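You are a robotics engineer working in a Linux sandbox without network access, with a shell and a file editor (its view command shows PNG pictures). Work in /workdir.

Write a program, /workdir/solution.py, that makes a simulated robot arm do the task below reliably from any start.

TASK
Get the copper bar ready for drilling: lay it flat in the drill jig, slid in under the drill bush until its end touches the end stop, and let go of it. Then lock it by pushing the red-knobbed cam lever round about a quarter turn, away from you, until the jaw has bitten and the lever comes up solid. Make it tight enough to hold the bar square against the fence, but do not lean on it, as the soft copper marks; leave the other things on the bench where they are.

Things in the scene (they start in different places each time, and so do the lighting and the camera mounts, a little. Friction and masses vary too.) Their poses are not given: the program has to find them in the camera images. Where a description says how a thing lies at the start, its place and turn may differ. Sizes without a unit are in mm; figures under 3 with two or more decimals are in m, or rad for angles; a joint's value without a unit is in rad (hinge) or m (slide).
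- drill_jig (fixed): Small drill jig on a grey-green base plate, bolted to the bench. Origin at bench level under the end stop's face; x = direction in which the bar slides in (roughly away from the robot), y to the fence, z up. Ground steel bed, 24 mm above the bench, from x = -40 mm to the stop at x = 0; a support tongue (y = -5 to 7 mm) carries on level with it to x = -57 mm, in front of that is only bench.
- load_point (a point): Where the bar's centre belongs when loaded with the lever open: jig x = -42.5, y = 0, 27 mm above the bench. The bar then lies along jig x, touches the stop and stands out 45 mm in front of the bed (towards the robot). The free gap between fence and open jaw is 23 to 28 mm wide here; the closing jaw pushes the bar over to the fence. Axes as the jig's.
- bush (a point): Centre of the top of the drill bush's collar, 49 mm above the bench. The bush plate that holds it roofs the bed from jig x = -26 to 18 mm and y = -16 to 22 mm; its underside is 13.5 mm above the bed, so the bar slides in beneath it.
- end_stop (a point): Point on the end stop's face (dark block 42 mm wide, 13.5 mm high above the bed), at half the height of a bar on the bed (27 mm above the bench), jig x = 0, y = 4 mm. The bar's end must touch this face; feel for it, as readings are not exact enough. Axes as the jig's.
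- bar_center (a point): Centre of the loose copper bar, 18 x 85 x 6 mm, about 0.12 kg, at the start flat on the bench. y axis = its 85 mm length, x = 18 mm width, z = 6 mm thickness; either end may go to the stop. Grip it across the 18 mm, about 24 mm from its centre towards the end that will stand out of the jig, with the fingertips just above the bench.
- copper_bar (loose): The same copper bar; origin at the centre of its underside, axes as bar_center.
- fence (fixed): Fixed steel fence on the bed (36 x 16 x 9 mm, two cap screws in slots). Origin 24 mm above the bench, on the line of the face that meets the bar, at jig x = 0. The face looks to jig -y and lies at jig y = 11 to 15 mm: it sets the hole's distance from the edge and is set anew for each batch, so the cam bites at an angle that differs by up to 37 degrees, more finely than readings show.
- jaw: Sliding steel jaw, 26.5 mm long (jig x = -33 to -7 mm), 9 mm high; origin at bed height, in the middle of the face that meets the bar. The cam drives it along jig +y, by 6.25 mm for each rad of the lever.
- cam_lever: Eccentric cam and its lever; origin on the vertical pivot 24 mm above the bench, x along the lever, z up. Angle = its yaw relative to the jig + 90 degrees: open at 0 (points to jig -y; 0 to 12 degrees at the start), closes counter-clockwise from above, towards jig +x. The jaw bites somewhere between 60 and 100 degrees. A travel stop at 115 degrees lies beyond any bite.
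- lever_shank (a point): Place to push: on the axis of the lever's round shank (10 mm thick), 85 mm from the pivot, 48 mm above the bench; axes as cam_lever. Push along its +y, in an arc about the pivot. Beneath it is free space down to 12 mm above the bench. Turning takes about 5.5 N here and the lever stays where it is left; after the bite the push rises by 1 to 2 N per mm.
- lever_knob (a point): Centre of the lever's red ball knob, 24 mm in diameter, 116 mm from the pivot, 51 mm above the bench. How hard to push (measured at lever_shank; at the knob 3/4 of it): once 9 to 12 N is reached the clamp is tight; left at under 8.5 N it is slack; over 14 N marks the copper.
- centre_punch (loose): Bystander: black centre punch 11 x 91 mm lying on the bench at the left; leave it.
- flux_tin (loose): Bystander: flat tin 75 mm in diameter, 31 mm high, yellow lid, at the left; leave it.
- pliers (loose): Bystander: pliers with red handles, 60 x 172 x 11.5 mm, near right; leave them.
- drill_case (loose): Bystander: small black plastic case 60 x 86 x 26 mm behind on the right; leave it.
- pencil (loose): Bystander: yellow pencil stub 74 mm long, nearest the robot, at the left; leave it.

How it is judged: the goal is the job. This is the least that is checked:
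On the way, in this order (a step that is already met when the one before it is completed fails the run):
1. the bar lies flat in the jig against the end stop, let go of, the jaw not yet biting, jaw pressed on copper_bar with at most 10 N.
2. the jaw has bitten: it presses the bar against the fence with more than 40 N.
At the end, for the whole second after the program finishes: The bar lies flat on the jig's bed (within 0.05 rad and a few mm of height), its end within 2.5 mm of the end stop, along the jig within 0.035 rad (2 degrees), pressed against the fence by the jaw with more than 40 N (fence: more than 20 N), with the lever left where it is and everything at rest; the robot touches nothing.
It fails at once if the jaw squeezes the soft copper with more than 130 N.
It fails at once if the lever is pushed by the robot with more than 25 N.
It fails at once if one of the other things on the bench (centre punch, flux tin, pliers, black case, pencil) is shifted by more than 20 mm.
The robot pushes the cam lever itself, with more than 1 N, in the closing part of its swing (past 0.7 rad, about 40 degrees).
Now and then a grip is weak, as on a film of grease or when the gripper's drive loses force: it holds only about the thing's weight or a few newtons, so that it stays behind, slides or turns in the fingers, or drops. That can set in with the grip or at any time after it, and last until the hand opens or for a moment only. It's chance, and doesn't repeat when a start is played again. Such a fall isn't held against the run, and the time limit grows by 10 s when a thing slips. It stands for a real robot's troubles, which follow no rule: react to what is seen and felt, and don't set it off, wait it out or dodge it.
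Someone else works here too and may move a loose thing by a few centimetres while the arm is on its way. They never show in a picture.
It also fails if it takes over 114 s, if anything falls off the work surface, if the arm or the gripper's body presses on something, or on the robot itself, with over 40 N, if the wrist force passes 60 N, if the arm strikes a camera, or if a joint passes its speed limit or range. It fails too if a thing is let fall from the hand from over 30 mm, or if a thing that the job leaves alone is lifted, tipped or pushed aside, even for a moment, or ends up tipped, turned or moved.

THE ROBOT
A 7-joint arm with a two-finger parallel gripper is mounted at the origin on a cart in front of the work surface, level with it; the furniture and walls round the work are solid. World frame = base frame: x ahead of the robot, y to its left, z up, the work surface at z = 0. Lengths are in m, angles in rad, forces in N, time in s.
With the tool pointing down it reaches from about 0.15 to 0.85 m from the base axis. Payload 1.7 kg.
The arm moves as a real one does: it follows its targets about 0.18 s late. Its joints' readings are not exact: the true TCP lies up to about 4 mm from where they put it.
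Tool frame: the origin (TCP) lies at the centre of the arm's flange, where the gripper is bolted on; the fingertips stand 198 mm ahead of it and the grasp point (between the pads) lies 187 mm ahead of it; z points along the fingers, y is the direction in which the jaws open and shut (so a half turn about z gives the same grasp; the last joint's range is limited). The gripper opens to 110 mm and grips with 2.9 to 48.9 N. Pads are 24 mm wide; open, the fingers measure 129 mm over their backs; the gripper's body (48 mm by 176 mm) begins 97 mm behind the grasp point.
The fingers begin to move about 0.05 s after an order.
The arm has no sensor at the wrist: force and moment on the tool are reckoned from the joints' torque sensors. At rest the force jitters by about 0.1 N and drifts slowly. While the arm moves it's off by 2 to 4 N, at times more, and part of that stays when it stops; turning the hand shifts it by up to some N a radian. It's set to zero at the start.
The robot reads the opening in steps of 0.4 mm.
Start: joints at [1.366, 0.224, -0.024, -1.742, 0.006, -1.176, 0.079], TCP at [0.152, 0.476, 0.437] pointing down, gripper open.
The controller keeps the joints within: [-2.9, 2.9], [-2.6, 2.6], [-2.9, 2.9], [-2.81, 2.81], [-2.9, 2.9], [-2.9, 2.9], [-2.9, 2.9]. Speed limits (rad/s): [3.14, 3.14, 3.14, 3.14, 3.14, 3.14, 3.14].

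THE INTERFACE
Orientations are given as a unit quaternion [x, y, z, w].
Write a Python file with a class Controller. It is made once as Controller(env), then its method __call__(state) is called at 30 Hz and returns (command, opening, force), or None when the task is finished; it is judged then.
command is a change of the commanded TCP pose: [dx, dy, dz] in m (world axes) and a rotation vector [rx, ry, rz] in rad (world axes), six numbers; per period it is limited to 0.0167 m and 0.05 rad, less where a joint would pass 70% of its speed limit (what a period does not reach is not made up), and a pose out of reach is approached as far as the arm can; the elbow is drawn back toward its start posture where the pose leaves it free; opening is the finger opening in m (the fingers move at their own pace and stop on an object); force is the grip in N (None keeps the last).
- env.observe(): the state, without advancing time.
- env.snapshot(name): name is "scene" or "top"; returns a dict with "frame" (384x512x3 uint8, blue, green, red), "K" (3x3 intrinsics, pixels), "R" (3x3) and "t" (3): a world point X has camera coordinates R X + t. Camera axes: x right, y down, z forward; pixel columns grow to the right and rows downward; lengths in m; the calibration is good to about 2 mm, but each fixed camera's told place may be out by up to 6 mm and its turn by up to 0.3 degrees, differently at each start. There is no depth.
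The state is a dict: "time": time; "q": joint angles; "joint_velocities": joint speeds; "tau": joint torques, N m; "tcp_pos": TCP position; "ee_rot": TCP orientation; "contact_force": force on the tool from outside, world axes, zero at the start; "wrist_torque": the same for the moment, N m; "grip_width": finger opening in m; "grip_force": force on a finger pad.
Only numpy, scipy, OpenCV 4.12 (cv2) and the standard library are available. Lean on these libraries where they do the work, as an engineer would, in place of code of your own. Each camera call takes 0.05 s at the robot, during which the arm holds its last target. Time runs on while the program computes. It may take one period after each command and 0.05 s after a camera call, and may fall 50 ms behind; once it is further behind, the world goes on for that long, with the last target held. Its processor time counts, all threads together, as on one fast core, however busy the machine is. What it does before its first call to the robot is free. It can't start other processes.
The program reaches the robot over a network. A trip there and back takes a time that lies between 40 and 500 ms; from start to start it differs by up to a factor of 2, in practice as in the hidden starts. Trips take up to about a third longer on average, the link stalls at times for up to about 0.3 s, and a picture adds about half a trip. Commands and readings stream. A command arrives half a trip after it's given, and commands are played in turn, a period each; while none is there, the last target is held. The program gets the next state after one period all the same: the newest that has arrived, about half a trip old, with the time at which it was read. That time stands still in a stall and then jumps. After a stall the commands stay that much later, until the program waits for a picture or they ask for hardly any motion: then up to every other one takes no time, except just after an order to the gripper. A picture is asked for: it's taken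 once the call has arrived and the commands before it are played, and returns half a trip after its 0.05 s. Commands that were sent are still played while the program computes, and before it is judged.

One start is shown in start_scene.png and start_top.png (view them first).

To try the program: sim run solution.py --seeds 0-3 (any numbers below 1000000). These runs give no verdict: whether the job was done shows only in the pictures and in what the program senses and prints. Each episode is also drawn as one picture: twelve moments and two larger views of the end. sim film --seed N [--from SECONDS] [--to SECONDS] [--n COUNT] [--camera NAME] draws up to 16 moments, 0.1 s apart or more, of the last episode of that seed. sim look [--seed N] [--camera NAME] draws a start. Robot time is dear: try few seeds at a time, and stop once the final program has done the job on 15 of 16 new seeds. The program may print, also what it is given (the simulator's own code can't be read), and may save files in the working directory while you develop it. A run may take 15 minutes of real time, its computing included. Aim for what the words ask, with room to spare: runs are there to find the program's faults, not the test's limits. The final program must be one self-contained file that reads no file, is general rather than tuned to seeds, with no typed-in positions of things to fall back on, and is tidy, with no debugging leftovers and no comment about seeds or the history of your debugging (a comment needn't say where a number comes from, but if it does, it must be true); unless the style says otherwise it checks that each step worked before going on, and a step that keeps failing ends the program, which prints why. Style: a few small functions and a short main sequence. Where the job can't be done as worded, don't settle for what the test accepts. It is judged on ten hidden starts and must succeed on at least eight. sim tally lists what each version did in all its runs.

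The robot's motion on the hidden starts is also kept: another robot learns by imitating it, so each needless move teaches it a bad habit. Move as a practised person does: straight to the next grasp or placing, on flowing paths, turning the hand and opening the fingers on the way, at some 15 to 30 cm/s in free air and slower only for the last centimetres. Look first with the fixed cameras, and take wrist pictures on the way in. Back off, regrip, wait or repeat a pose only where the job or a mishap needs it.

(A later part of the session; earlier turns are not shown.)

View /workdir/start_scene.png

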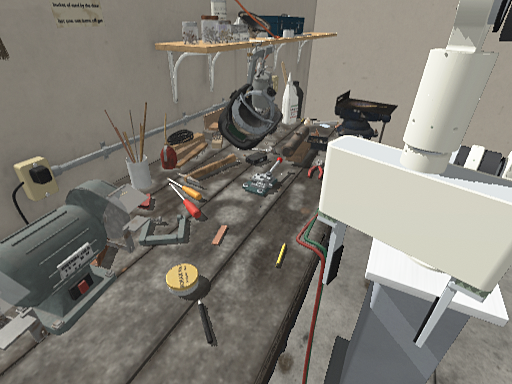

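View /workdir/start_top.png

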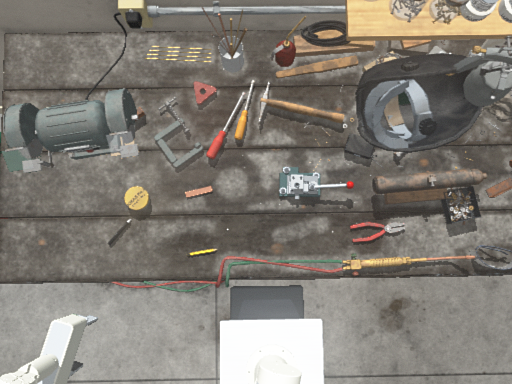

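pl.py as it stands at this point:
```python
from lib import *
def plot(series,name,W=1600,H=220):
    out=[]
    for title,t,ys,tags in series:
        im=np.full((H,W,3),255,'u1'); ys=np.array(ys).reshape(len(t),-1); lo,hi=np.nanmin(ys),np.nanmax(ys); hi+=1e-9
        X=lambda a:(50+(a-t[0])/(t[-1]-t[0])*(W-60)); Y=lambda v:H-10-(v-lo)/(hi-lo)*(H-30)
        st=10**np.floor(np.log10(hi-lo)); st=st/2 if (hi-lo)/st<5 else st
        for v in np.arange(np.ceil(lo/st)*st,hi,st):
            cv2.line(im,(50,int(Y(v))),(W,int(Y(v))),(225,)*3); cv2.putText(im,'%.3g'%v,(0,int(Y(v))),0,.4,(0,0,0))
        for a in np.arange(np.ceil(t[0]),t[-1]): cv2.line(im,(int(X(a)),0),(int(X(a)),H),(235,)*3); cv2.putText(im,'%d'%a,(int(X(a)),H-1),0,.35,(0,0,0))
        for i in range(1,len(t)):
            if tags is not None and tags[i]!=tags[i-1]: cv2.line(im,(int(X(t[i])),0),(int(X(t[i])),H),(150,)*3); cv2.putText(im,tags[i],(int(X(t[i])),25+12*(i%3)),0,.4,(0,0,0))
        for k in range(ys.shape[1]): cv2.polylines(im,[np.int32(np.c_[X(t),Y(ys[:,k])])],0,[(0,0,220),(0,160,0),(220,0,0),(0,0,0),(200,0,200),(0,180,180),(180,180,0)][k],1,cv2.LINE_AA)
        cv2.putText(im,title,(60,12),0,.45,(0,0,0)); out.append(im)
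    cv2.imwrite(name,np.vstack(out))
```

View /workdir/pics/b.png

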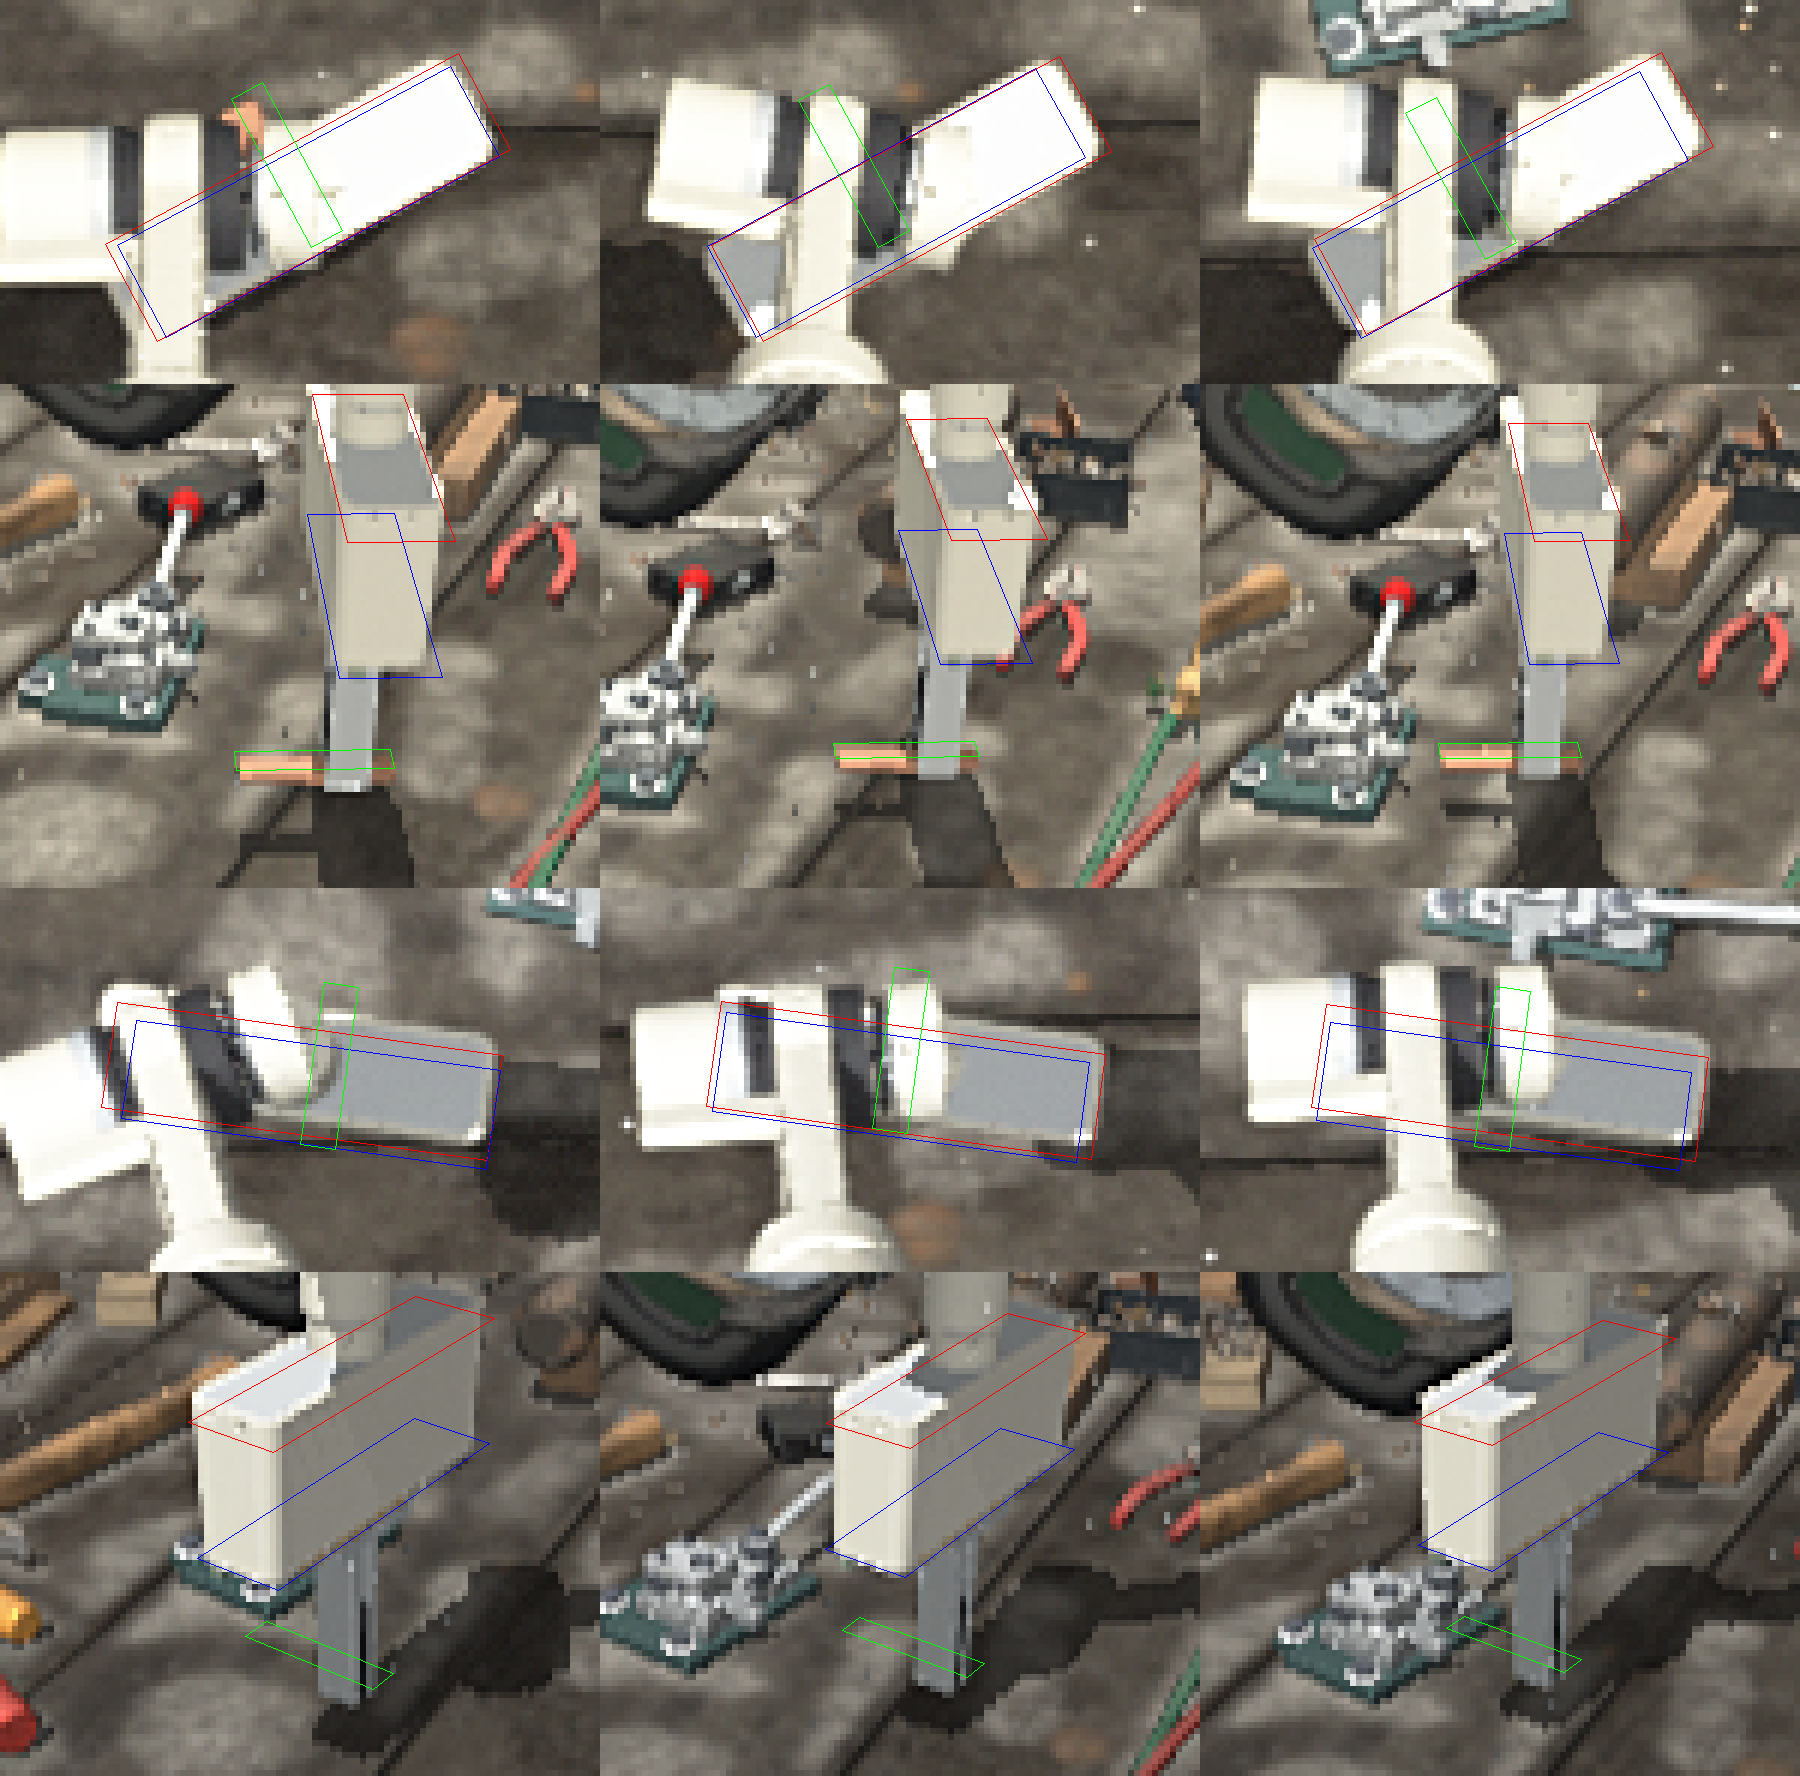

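```bash
cd /workdir; cat > t4.py <<'E'
from pl import *
from scipy.spatial.transform import Rotation as Ro
E=load('d/e1_*.pkl'); rows=[]
for e in E:
    r=[]
    for p in e['pics'][4:]:
        st=p['st']; R=Ro.from_quat(st['ee_rot']); c=p['top']
        x,y=np.meshgrid(np.arange(.045,-.045,-.0002),np.arange(-.01,.11,.0002),indexing='ij')
        X=st['tcp_pos']+np.stack([x,y,0*x+.008],-1)@R.as_matrix().T
        uv=proj(c,X).astype('f4'); im=cv2.remap(c['frame'],uv[...,0],uv[...,1],0)
        cv2.rectangle(im,(0,105),(490,345),(0,0,255)); r.append(im)
    rows.append(np.hstack(r))
    print(cv2.cvtColor(e['pics'][1]['scene']['frame'],cv2.COLOR_BGR2HSV).shape)
cv2.imwrite('pics/b.png',np.vstack(rows))
rows=[]
for e in E:
  for cam in ('scene','top'):
    r=[]
    for p in (e['pics'][0],e['pics'][1],e['pics'][-1]):
        f=p[cam]['frame'].astype('f4')+8
        g=np.log(f[...,2]/f[...,1]); h=np.log(f[...,1]/f[...,0])
        r.append(np.clip(np.dstack([h,g,g])*500,0,255).astype('u1')[110:330,100:400])
    rows.append(cv2.resize(np.hstack(r),None,fx=2,fy=2))
cv2.imwrite('pics/a.png',np.vstack(rows))
E
python t4.py
```

View /workdir/pics/b.png

View /workdir/pics/a.png

```text
(384, 512, 3)
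(384, 512, 3)
```

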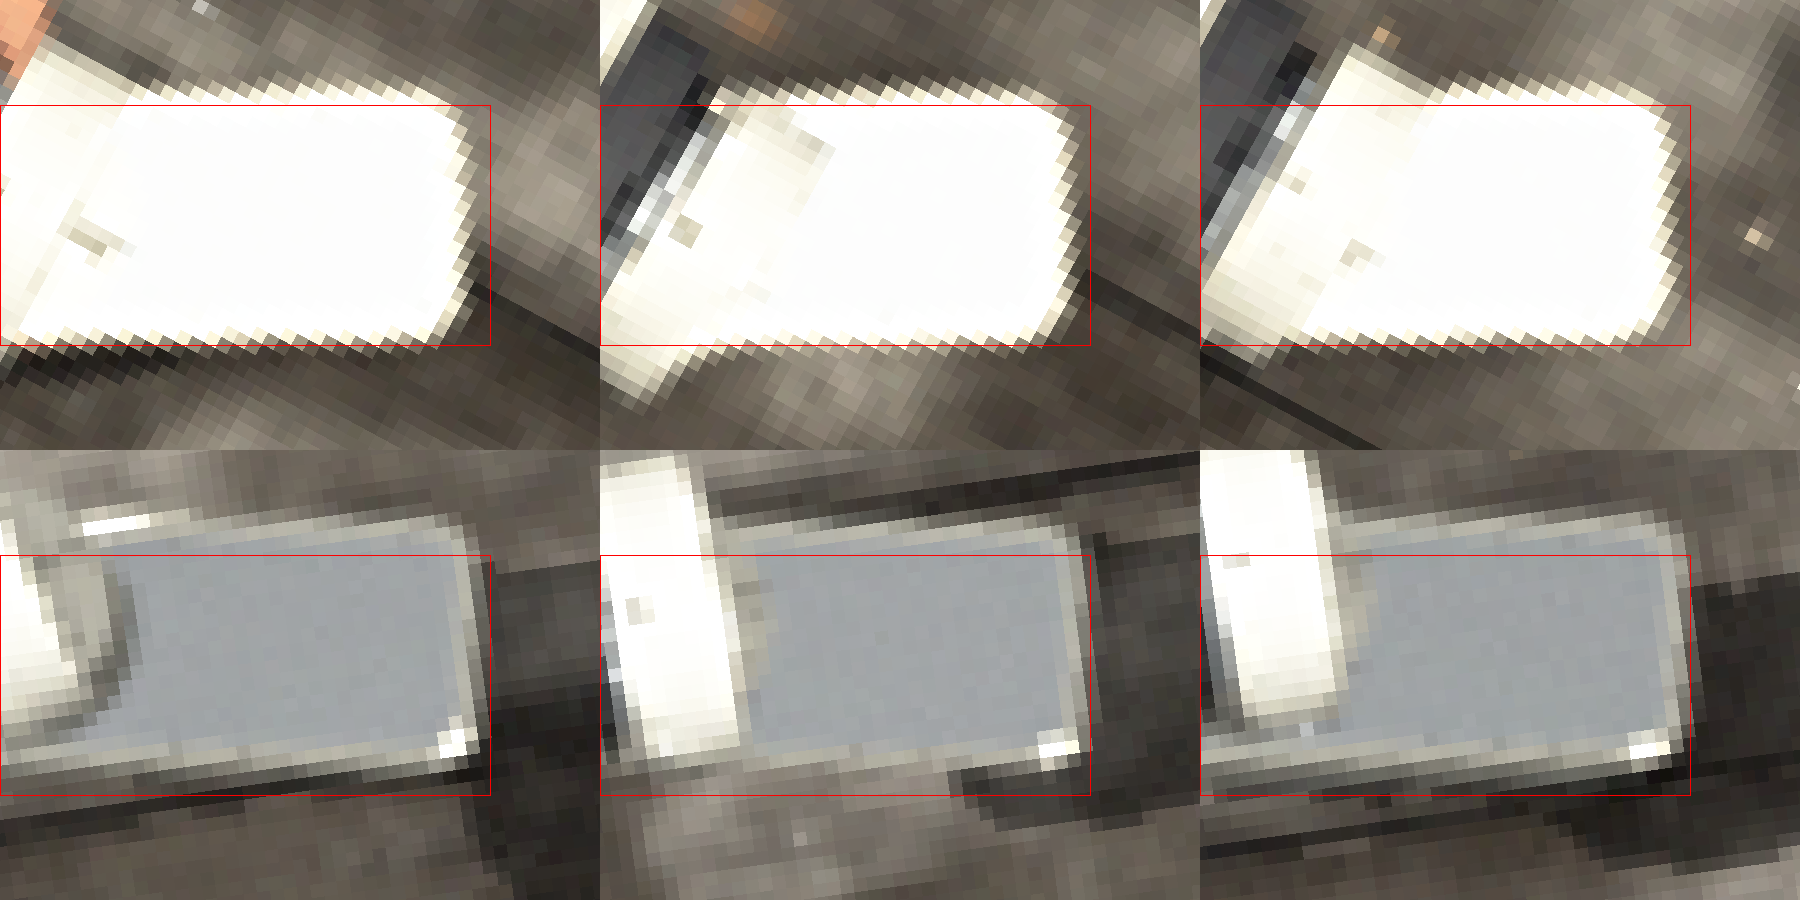

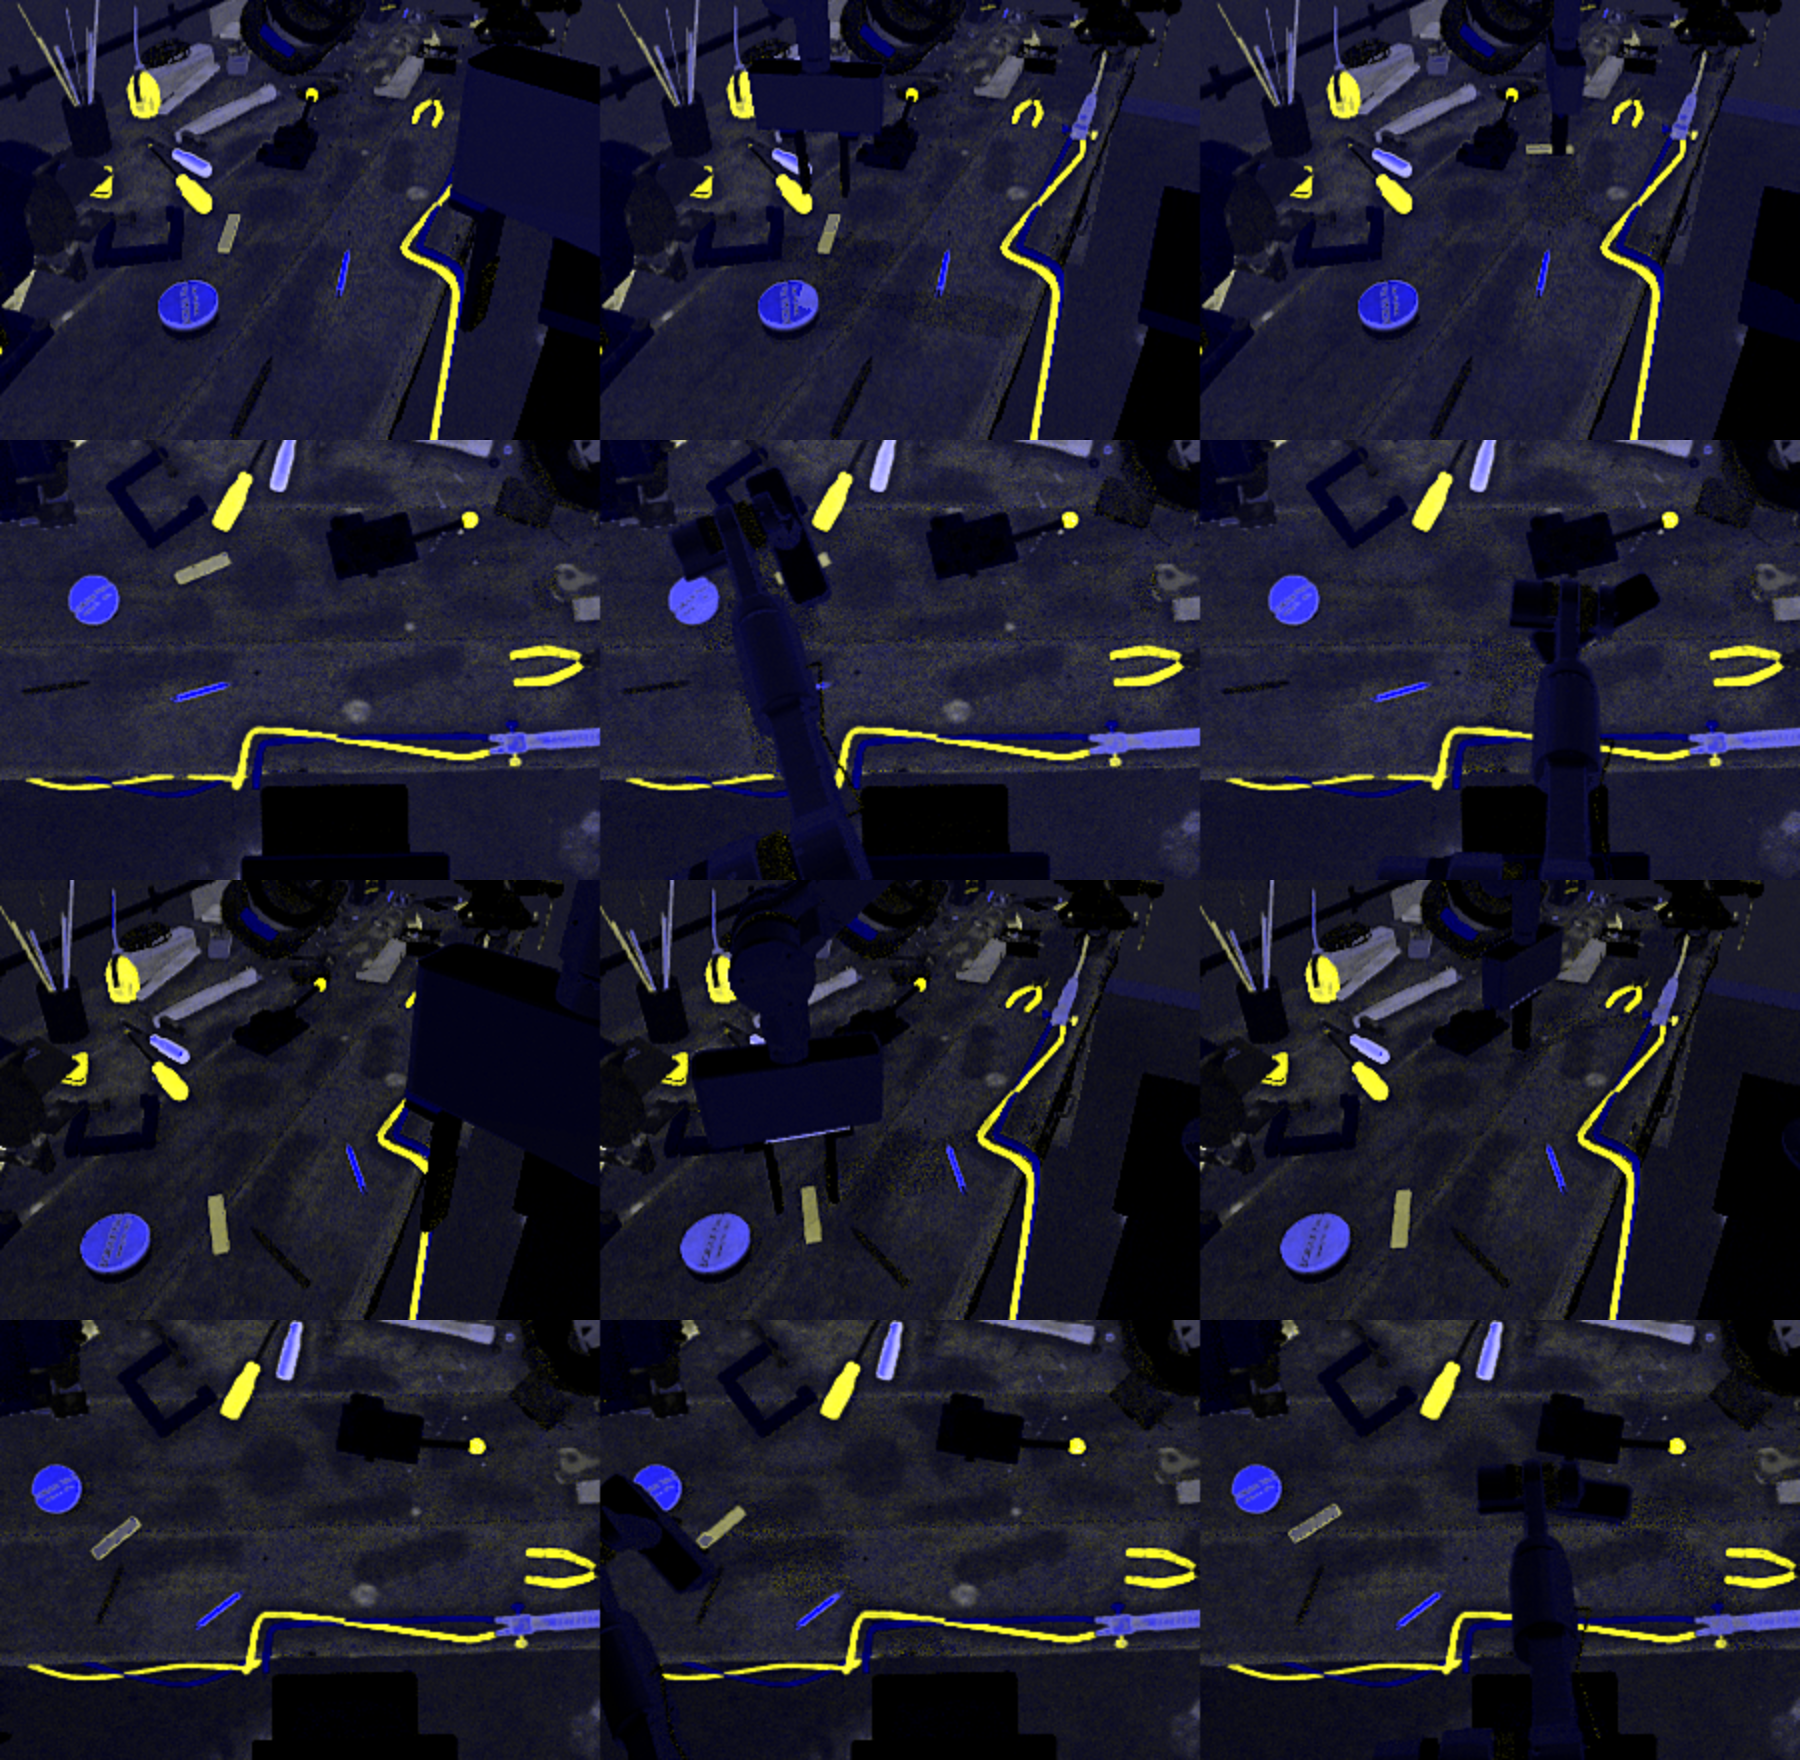

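```bash
cd /workdir; for s in $(seq 10 39); do sim look --seed $s --camera top >/dev/null; mv pics/look_$s.png d/top_$s.png; done; python -c "
import cv2,numpy as np
I=[cv2.resize(cv2.imread('d/top_%d.png'%s)[125:265,100:390],None,fx=1.3,fy=1.3,interpolation=2) for s in range(10,40)]
cv2.imwrite('pics/a.png',np.vstack([np.hstack(I[i:i+5]) for i in range(0,30,5)]))"
```

View /workdir/pics/a.png

```text
mv: cannot stat 'pics/look_10.png': No such file or directory
mv: cannot stat 'pics/look_11.png': No such file or directory
mv: cannot stat 'pics/look_12.png': No such file or directory
mv: cannot stat 'pics/look_13.png': No such file or directory
mv: cannot stat 'pics/look_14.png': No such file or directory
mv: cannot stat 'pics/look_15.png': No such file or directory
mv: cannot stat 'pics/look_16.png': No such file or directory
mv: cannot stat 'pics/look_17.png': No such file or directory
mv: cannot stat 'pics/look_18.png': No such file or directory
mv: cannot stat 'pics/look_19.png': No such file or directory
mv: cannot stat 'pics/look_20.png': No such file or directory
mv: cannot stat 'pics/look_21.png': No such file or directory
mv: cannot stat 'pics/look_22.png': No such file or directory
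mv: cannot stat 'pics/look_23.png': No such file or directory
mv: cannot stat 'pics/look_24.png': No such file or directory
mv: cannot stat 'pics/look_25.png': No such file or directory
mv: cannot stat 'pics/look_26.png': No such file or directory
mv: cannot stat 'pics/look_27.png': No such file or directory
mv: cannot stat 'pics/look_28.png': No such file or directory
mv: cannot stat 'pics/look_29.png': No such file or directory
mv: cannot stat 'pics/look_30.png': No such file or directory
mv: cannot stat 'pics/look_31.png': No such file or directory
mv: cannot stat 'pics/look_32.png': No such file or directory
mv: cannot stat 'pics/look_33.png': No such file or directory
mv: cannot stat 'pics/look_34.png': No such file or directory
mv: cannot stat 'pics/look_35.png': No such file or directory
mv: cannot stat 'pics/look_36.png': No such file or directory
mv: cannot stat 'pics/look_37.png': No such file or directory
mv: cannot stat 'pics/look_38.png': No such file or directory
mv: cannot stat 'pics/look_39.png': No such file or directory
[ WARN:0@0.007] global loadsave.cpp:275 findDecoder imread_('d/top_10.png'): can't open/read file: check file path/integrity
Traceback (most recent call last):
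  File "<string>", line 3, in <module>
    I=[cv2.resize(cv2.imread('d/top_%d.png'%s)[125:265,100:390],None,fx=1.3,fy=1.3,interpolation=2) for s in range(10,40)]
                  ~~~~~~~~~~~~~~~~~~~~~~~~~~~~^^^^^^^^^^^^^^^^^
TypeError: 'NoneType' object is not subscriptable
```

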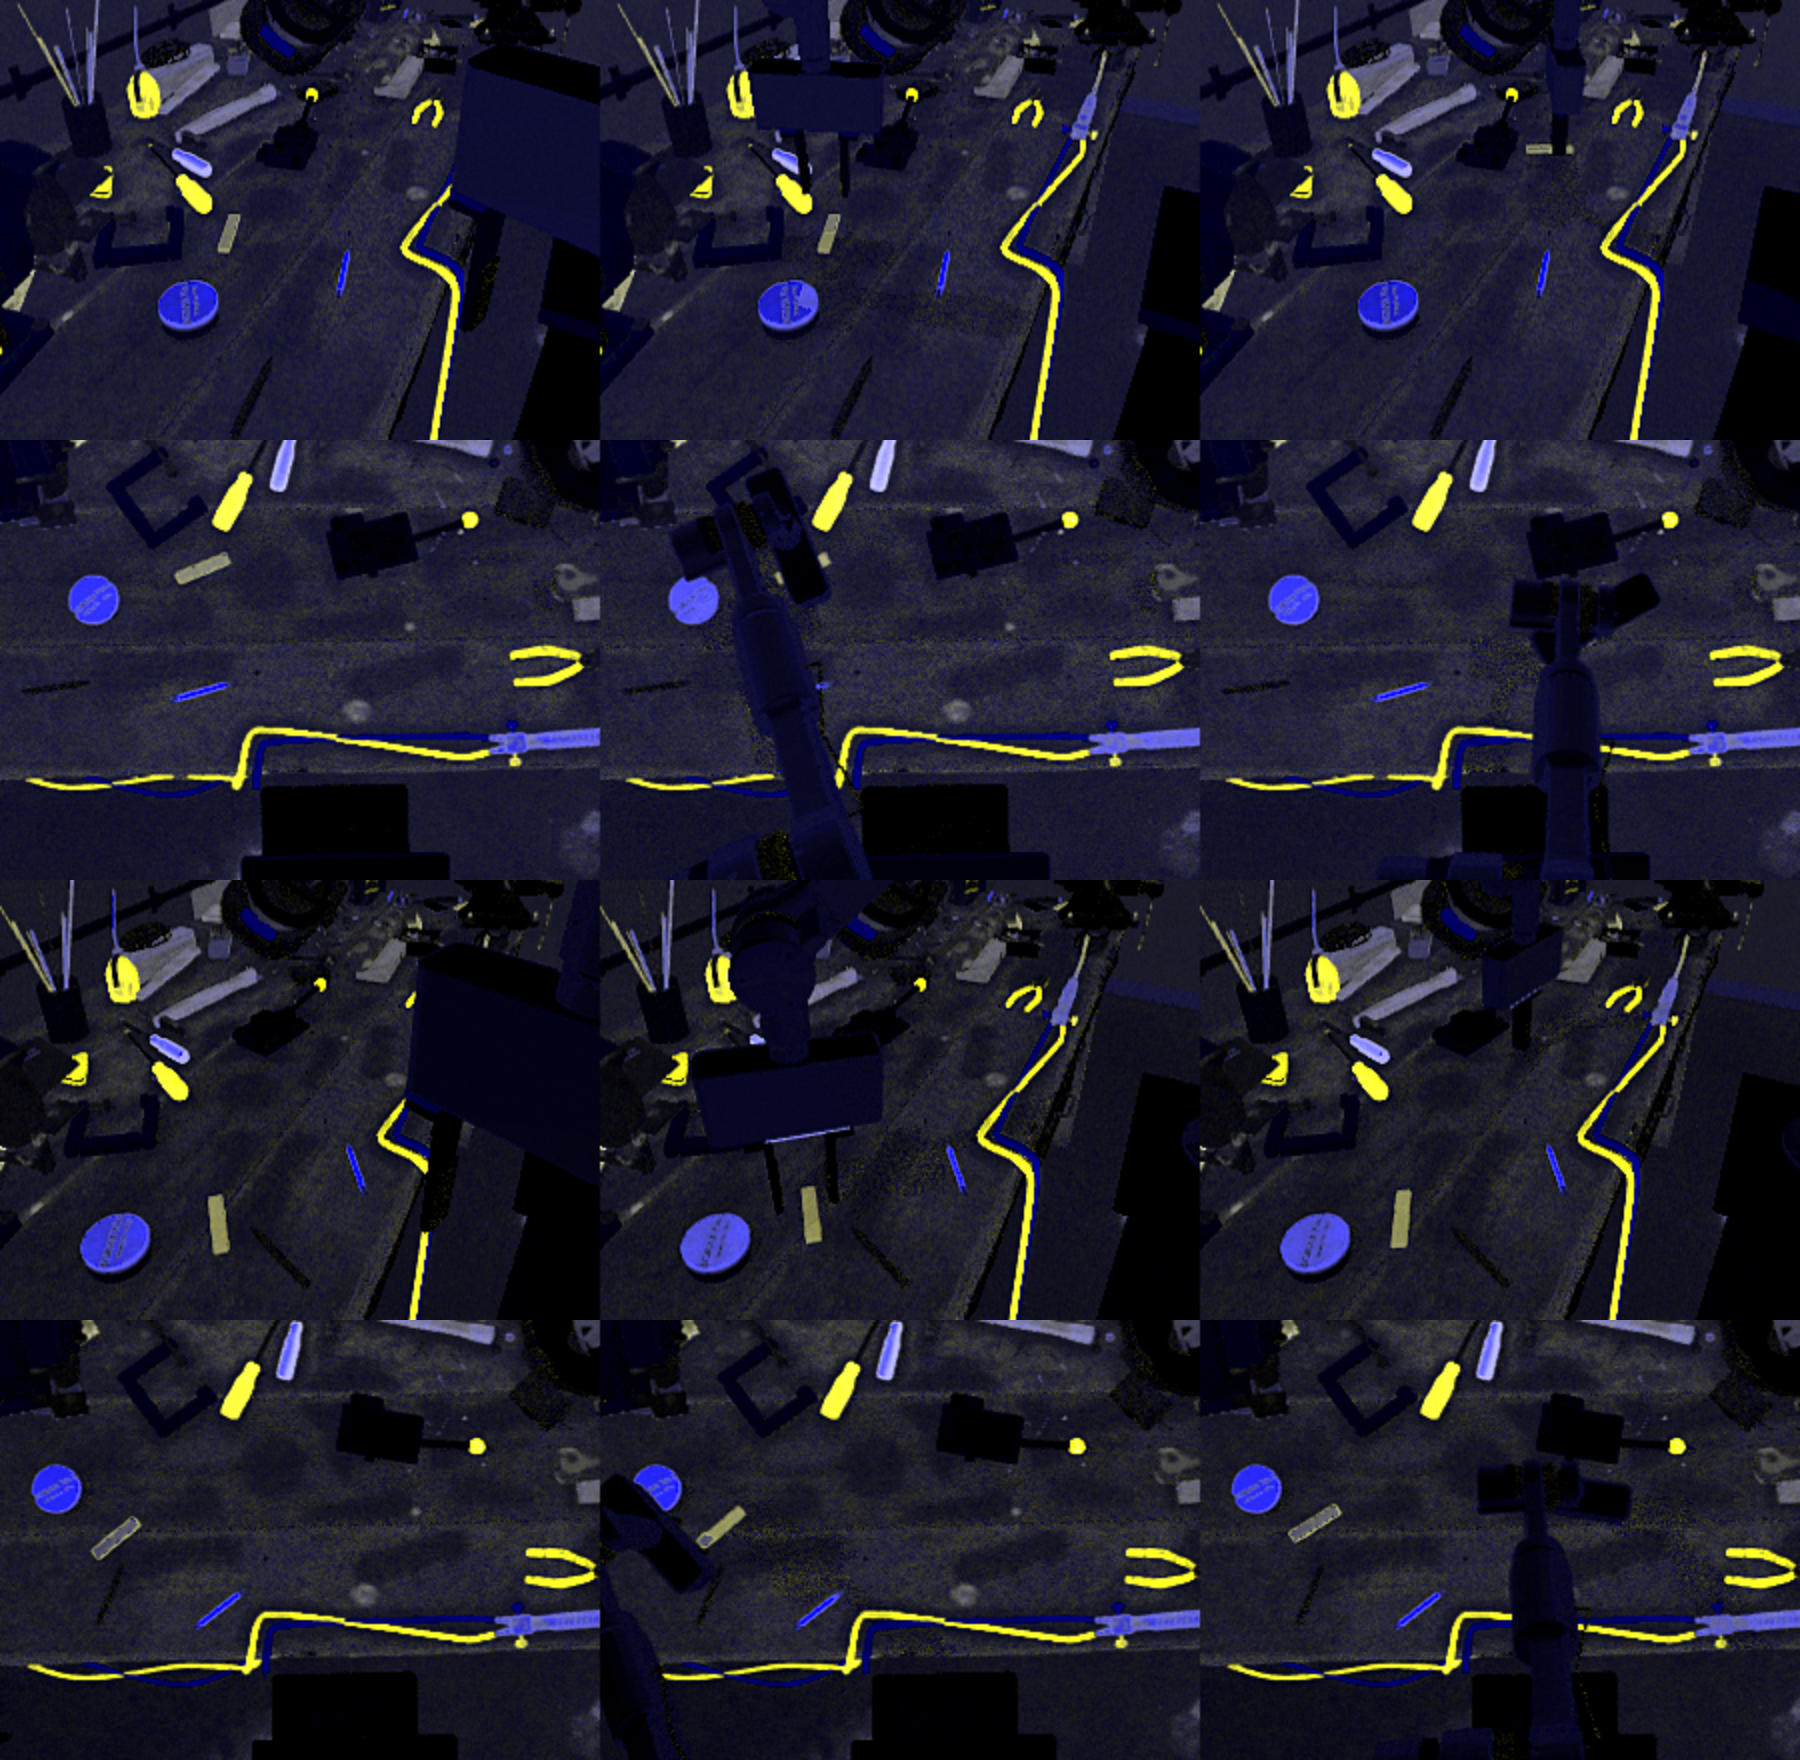

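```bash
cd /workdir; ls pics | tr '\n' ' '; python -c "
import cv2,numpy as np,glob,os
F=sorted(glob.glob('pics/look_*'),key=os.path.getmtime)[-30:]
I=[cv2.resize(cv2.imread(f)[125:265,100:390],None,fx=1.3,fy=1.3,interpolation=2) for f in F]
cv2.imwrite('pics/a.png',np.vstack([np.hstack(I[i:i+5]) for i in range(0,30,5)]))"
```

View /workdir/pics/a.png

```text
a.png b.png film_10_1.png film_10_2.png look_1.png look_10.png look_11.png look_12.png look_13.png look_14.png look_15.png look_16.png look_17.png look_18.png look_19.png look_20.png look_21.png look_22.png look_23.png look_24.png look_25.png look_26.png look_27.png look_28.png look_29.png look_3.png look_30.png look_31.png look_32.png look_4.png look_5.png look_6.png look_7.png look_8.png look_9.png
```

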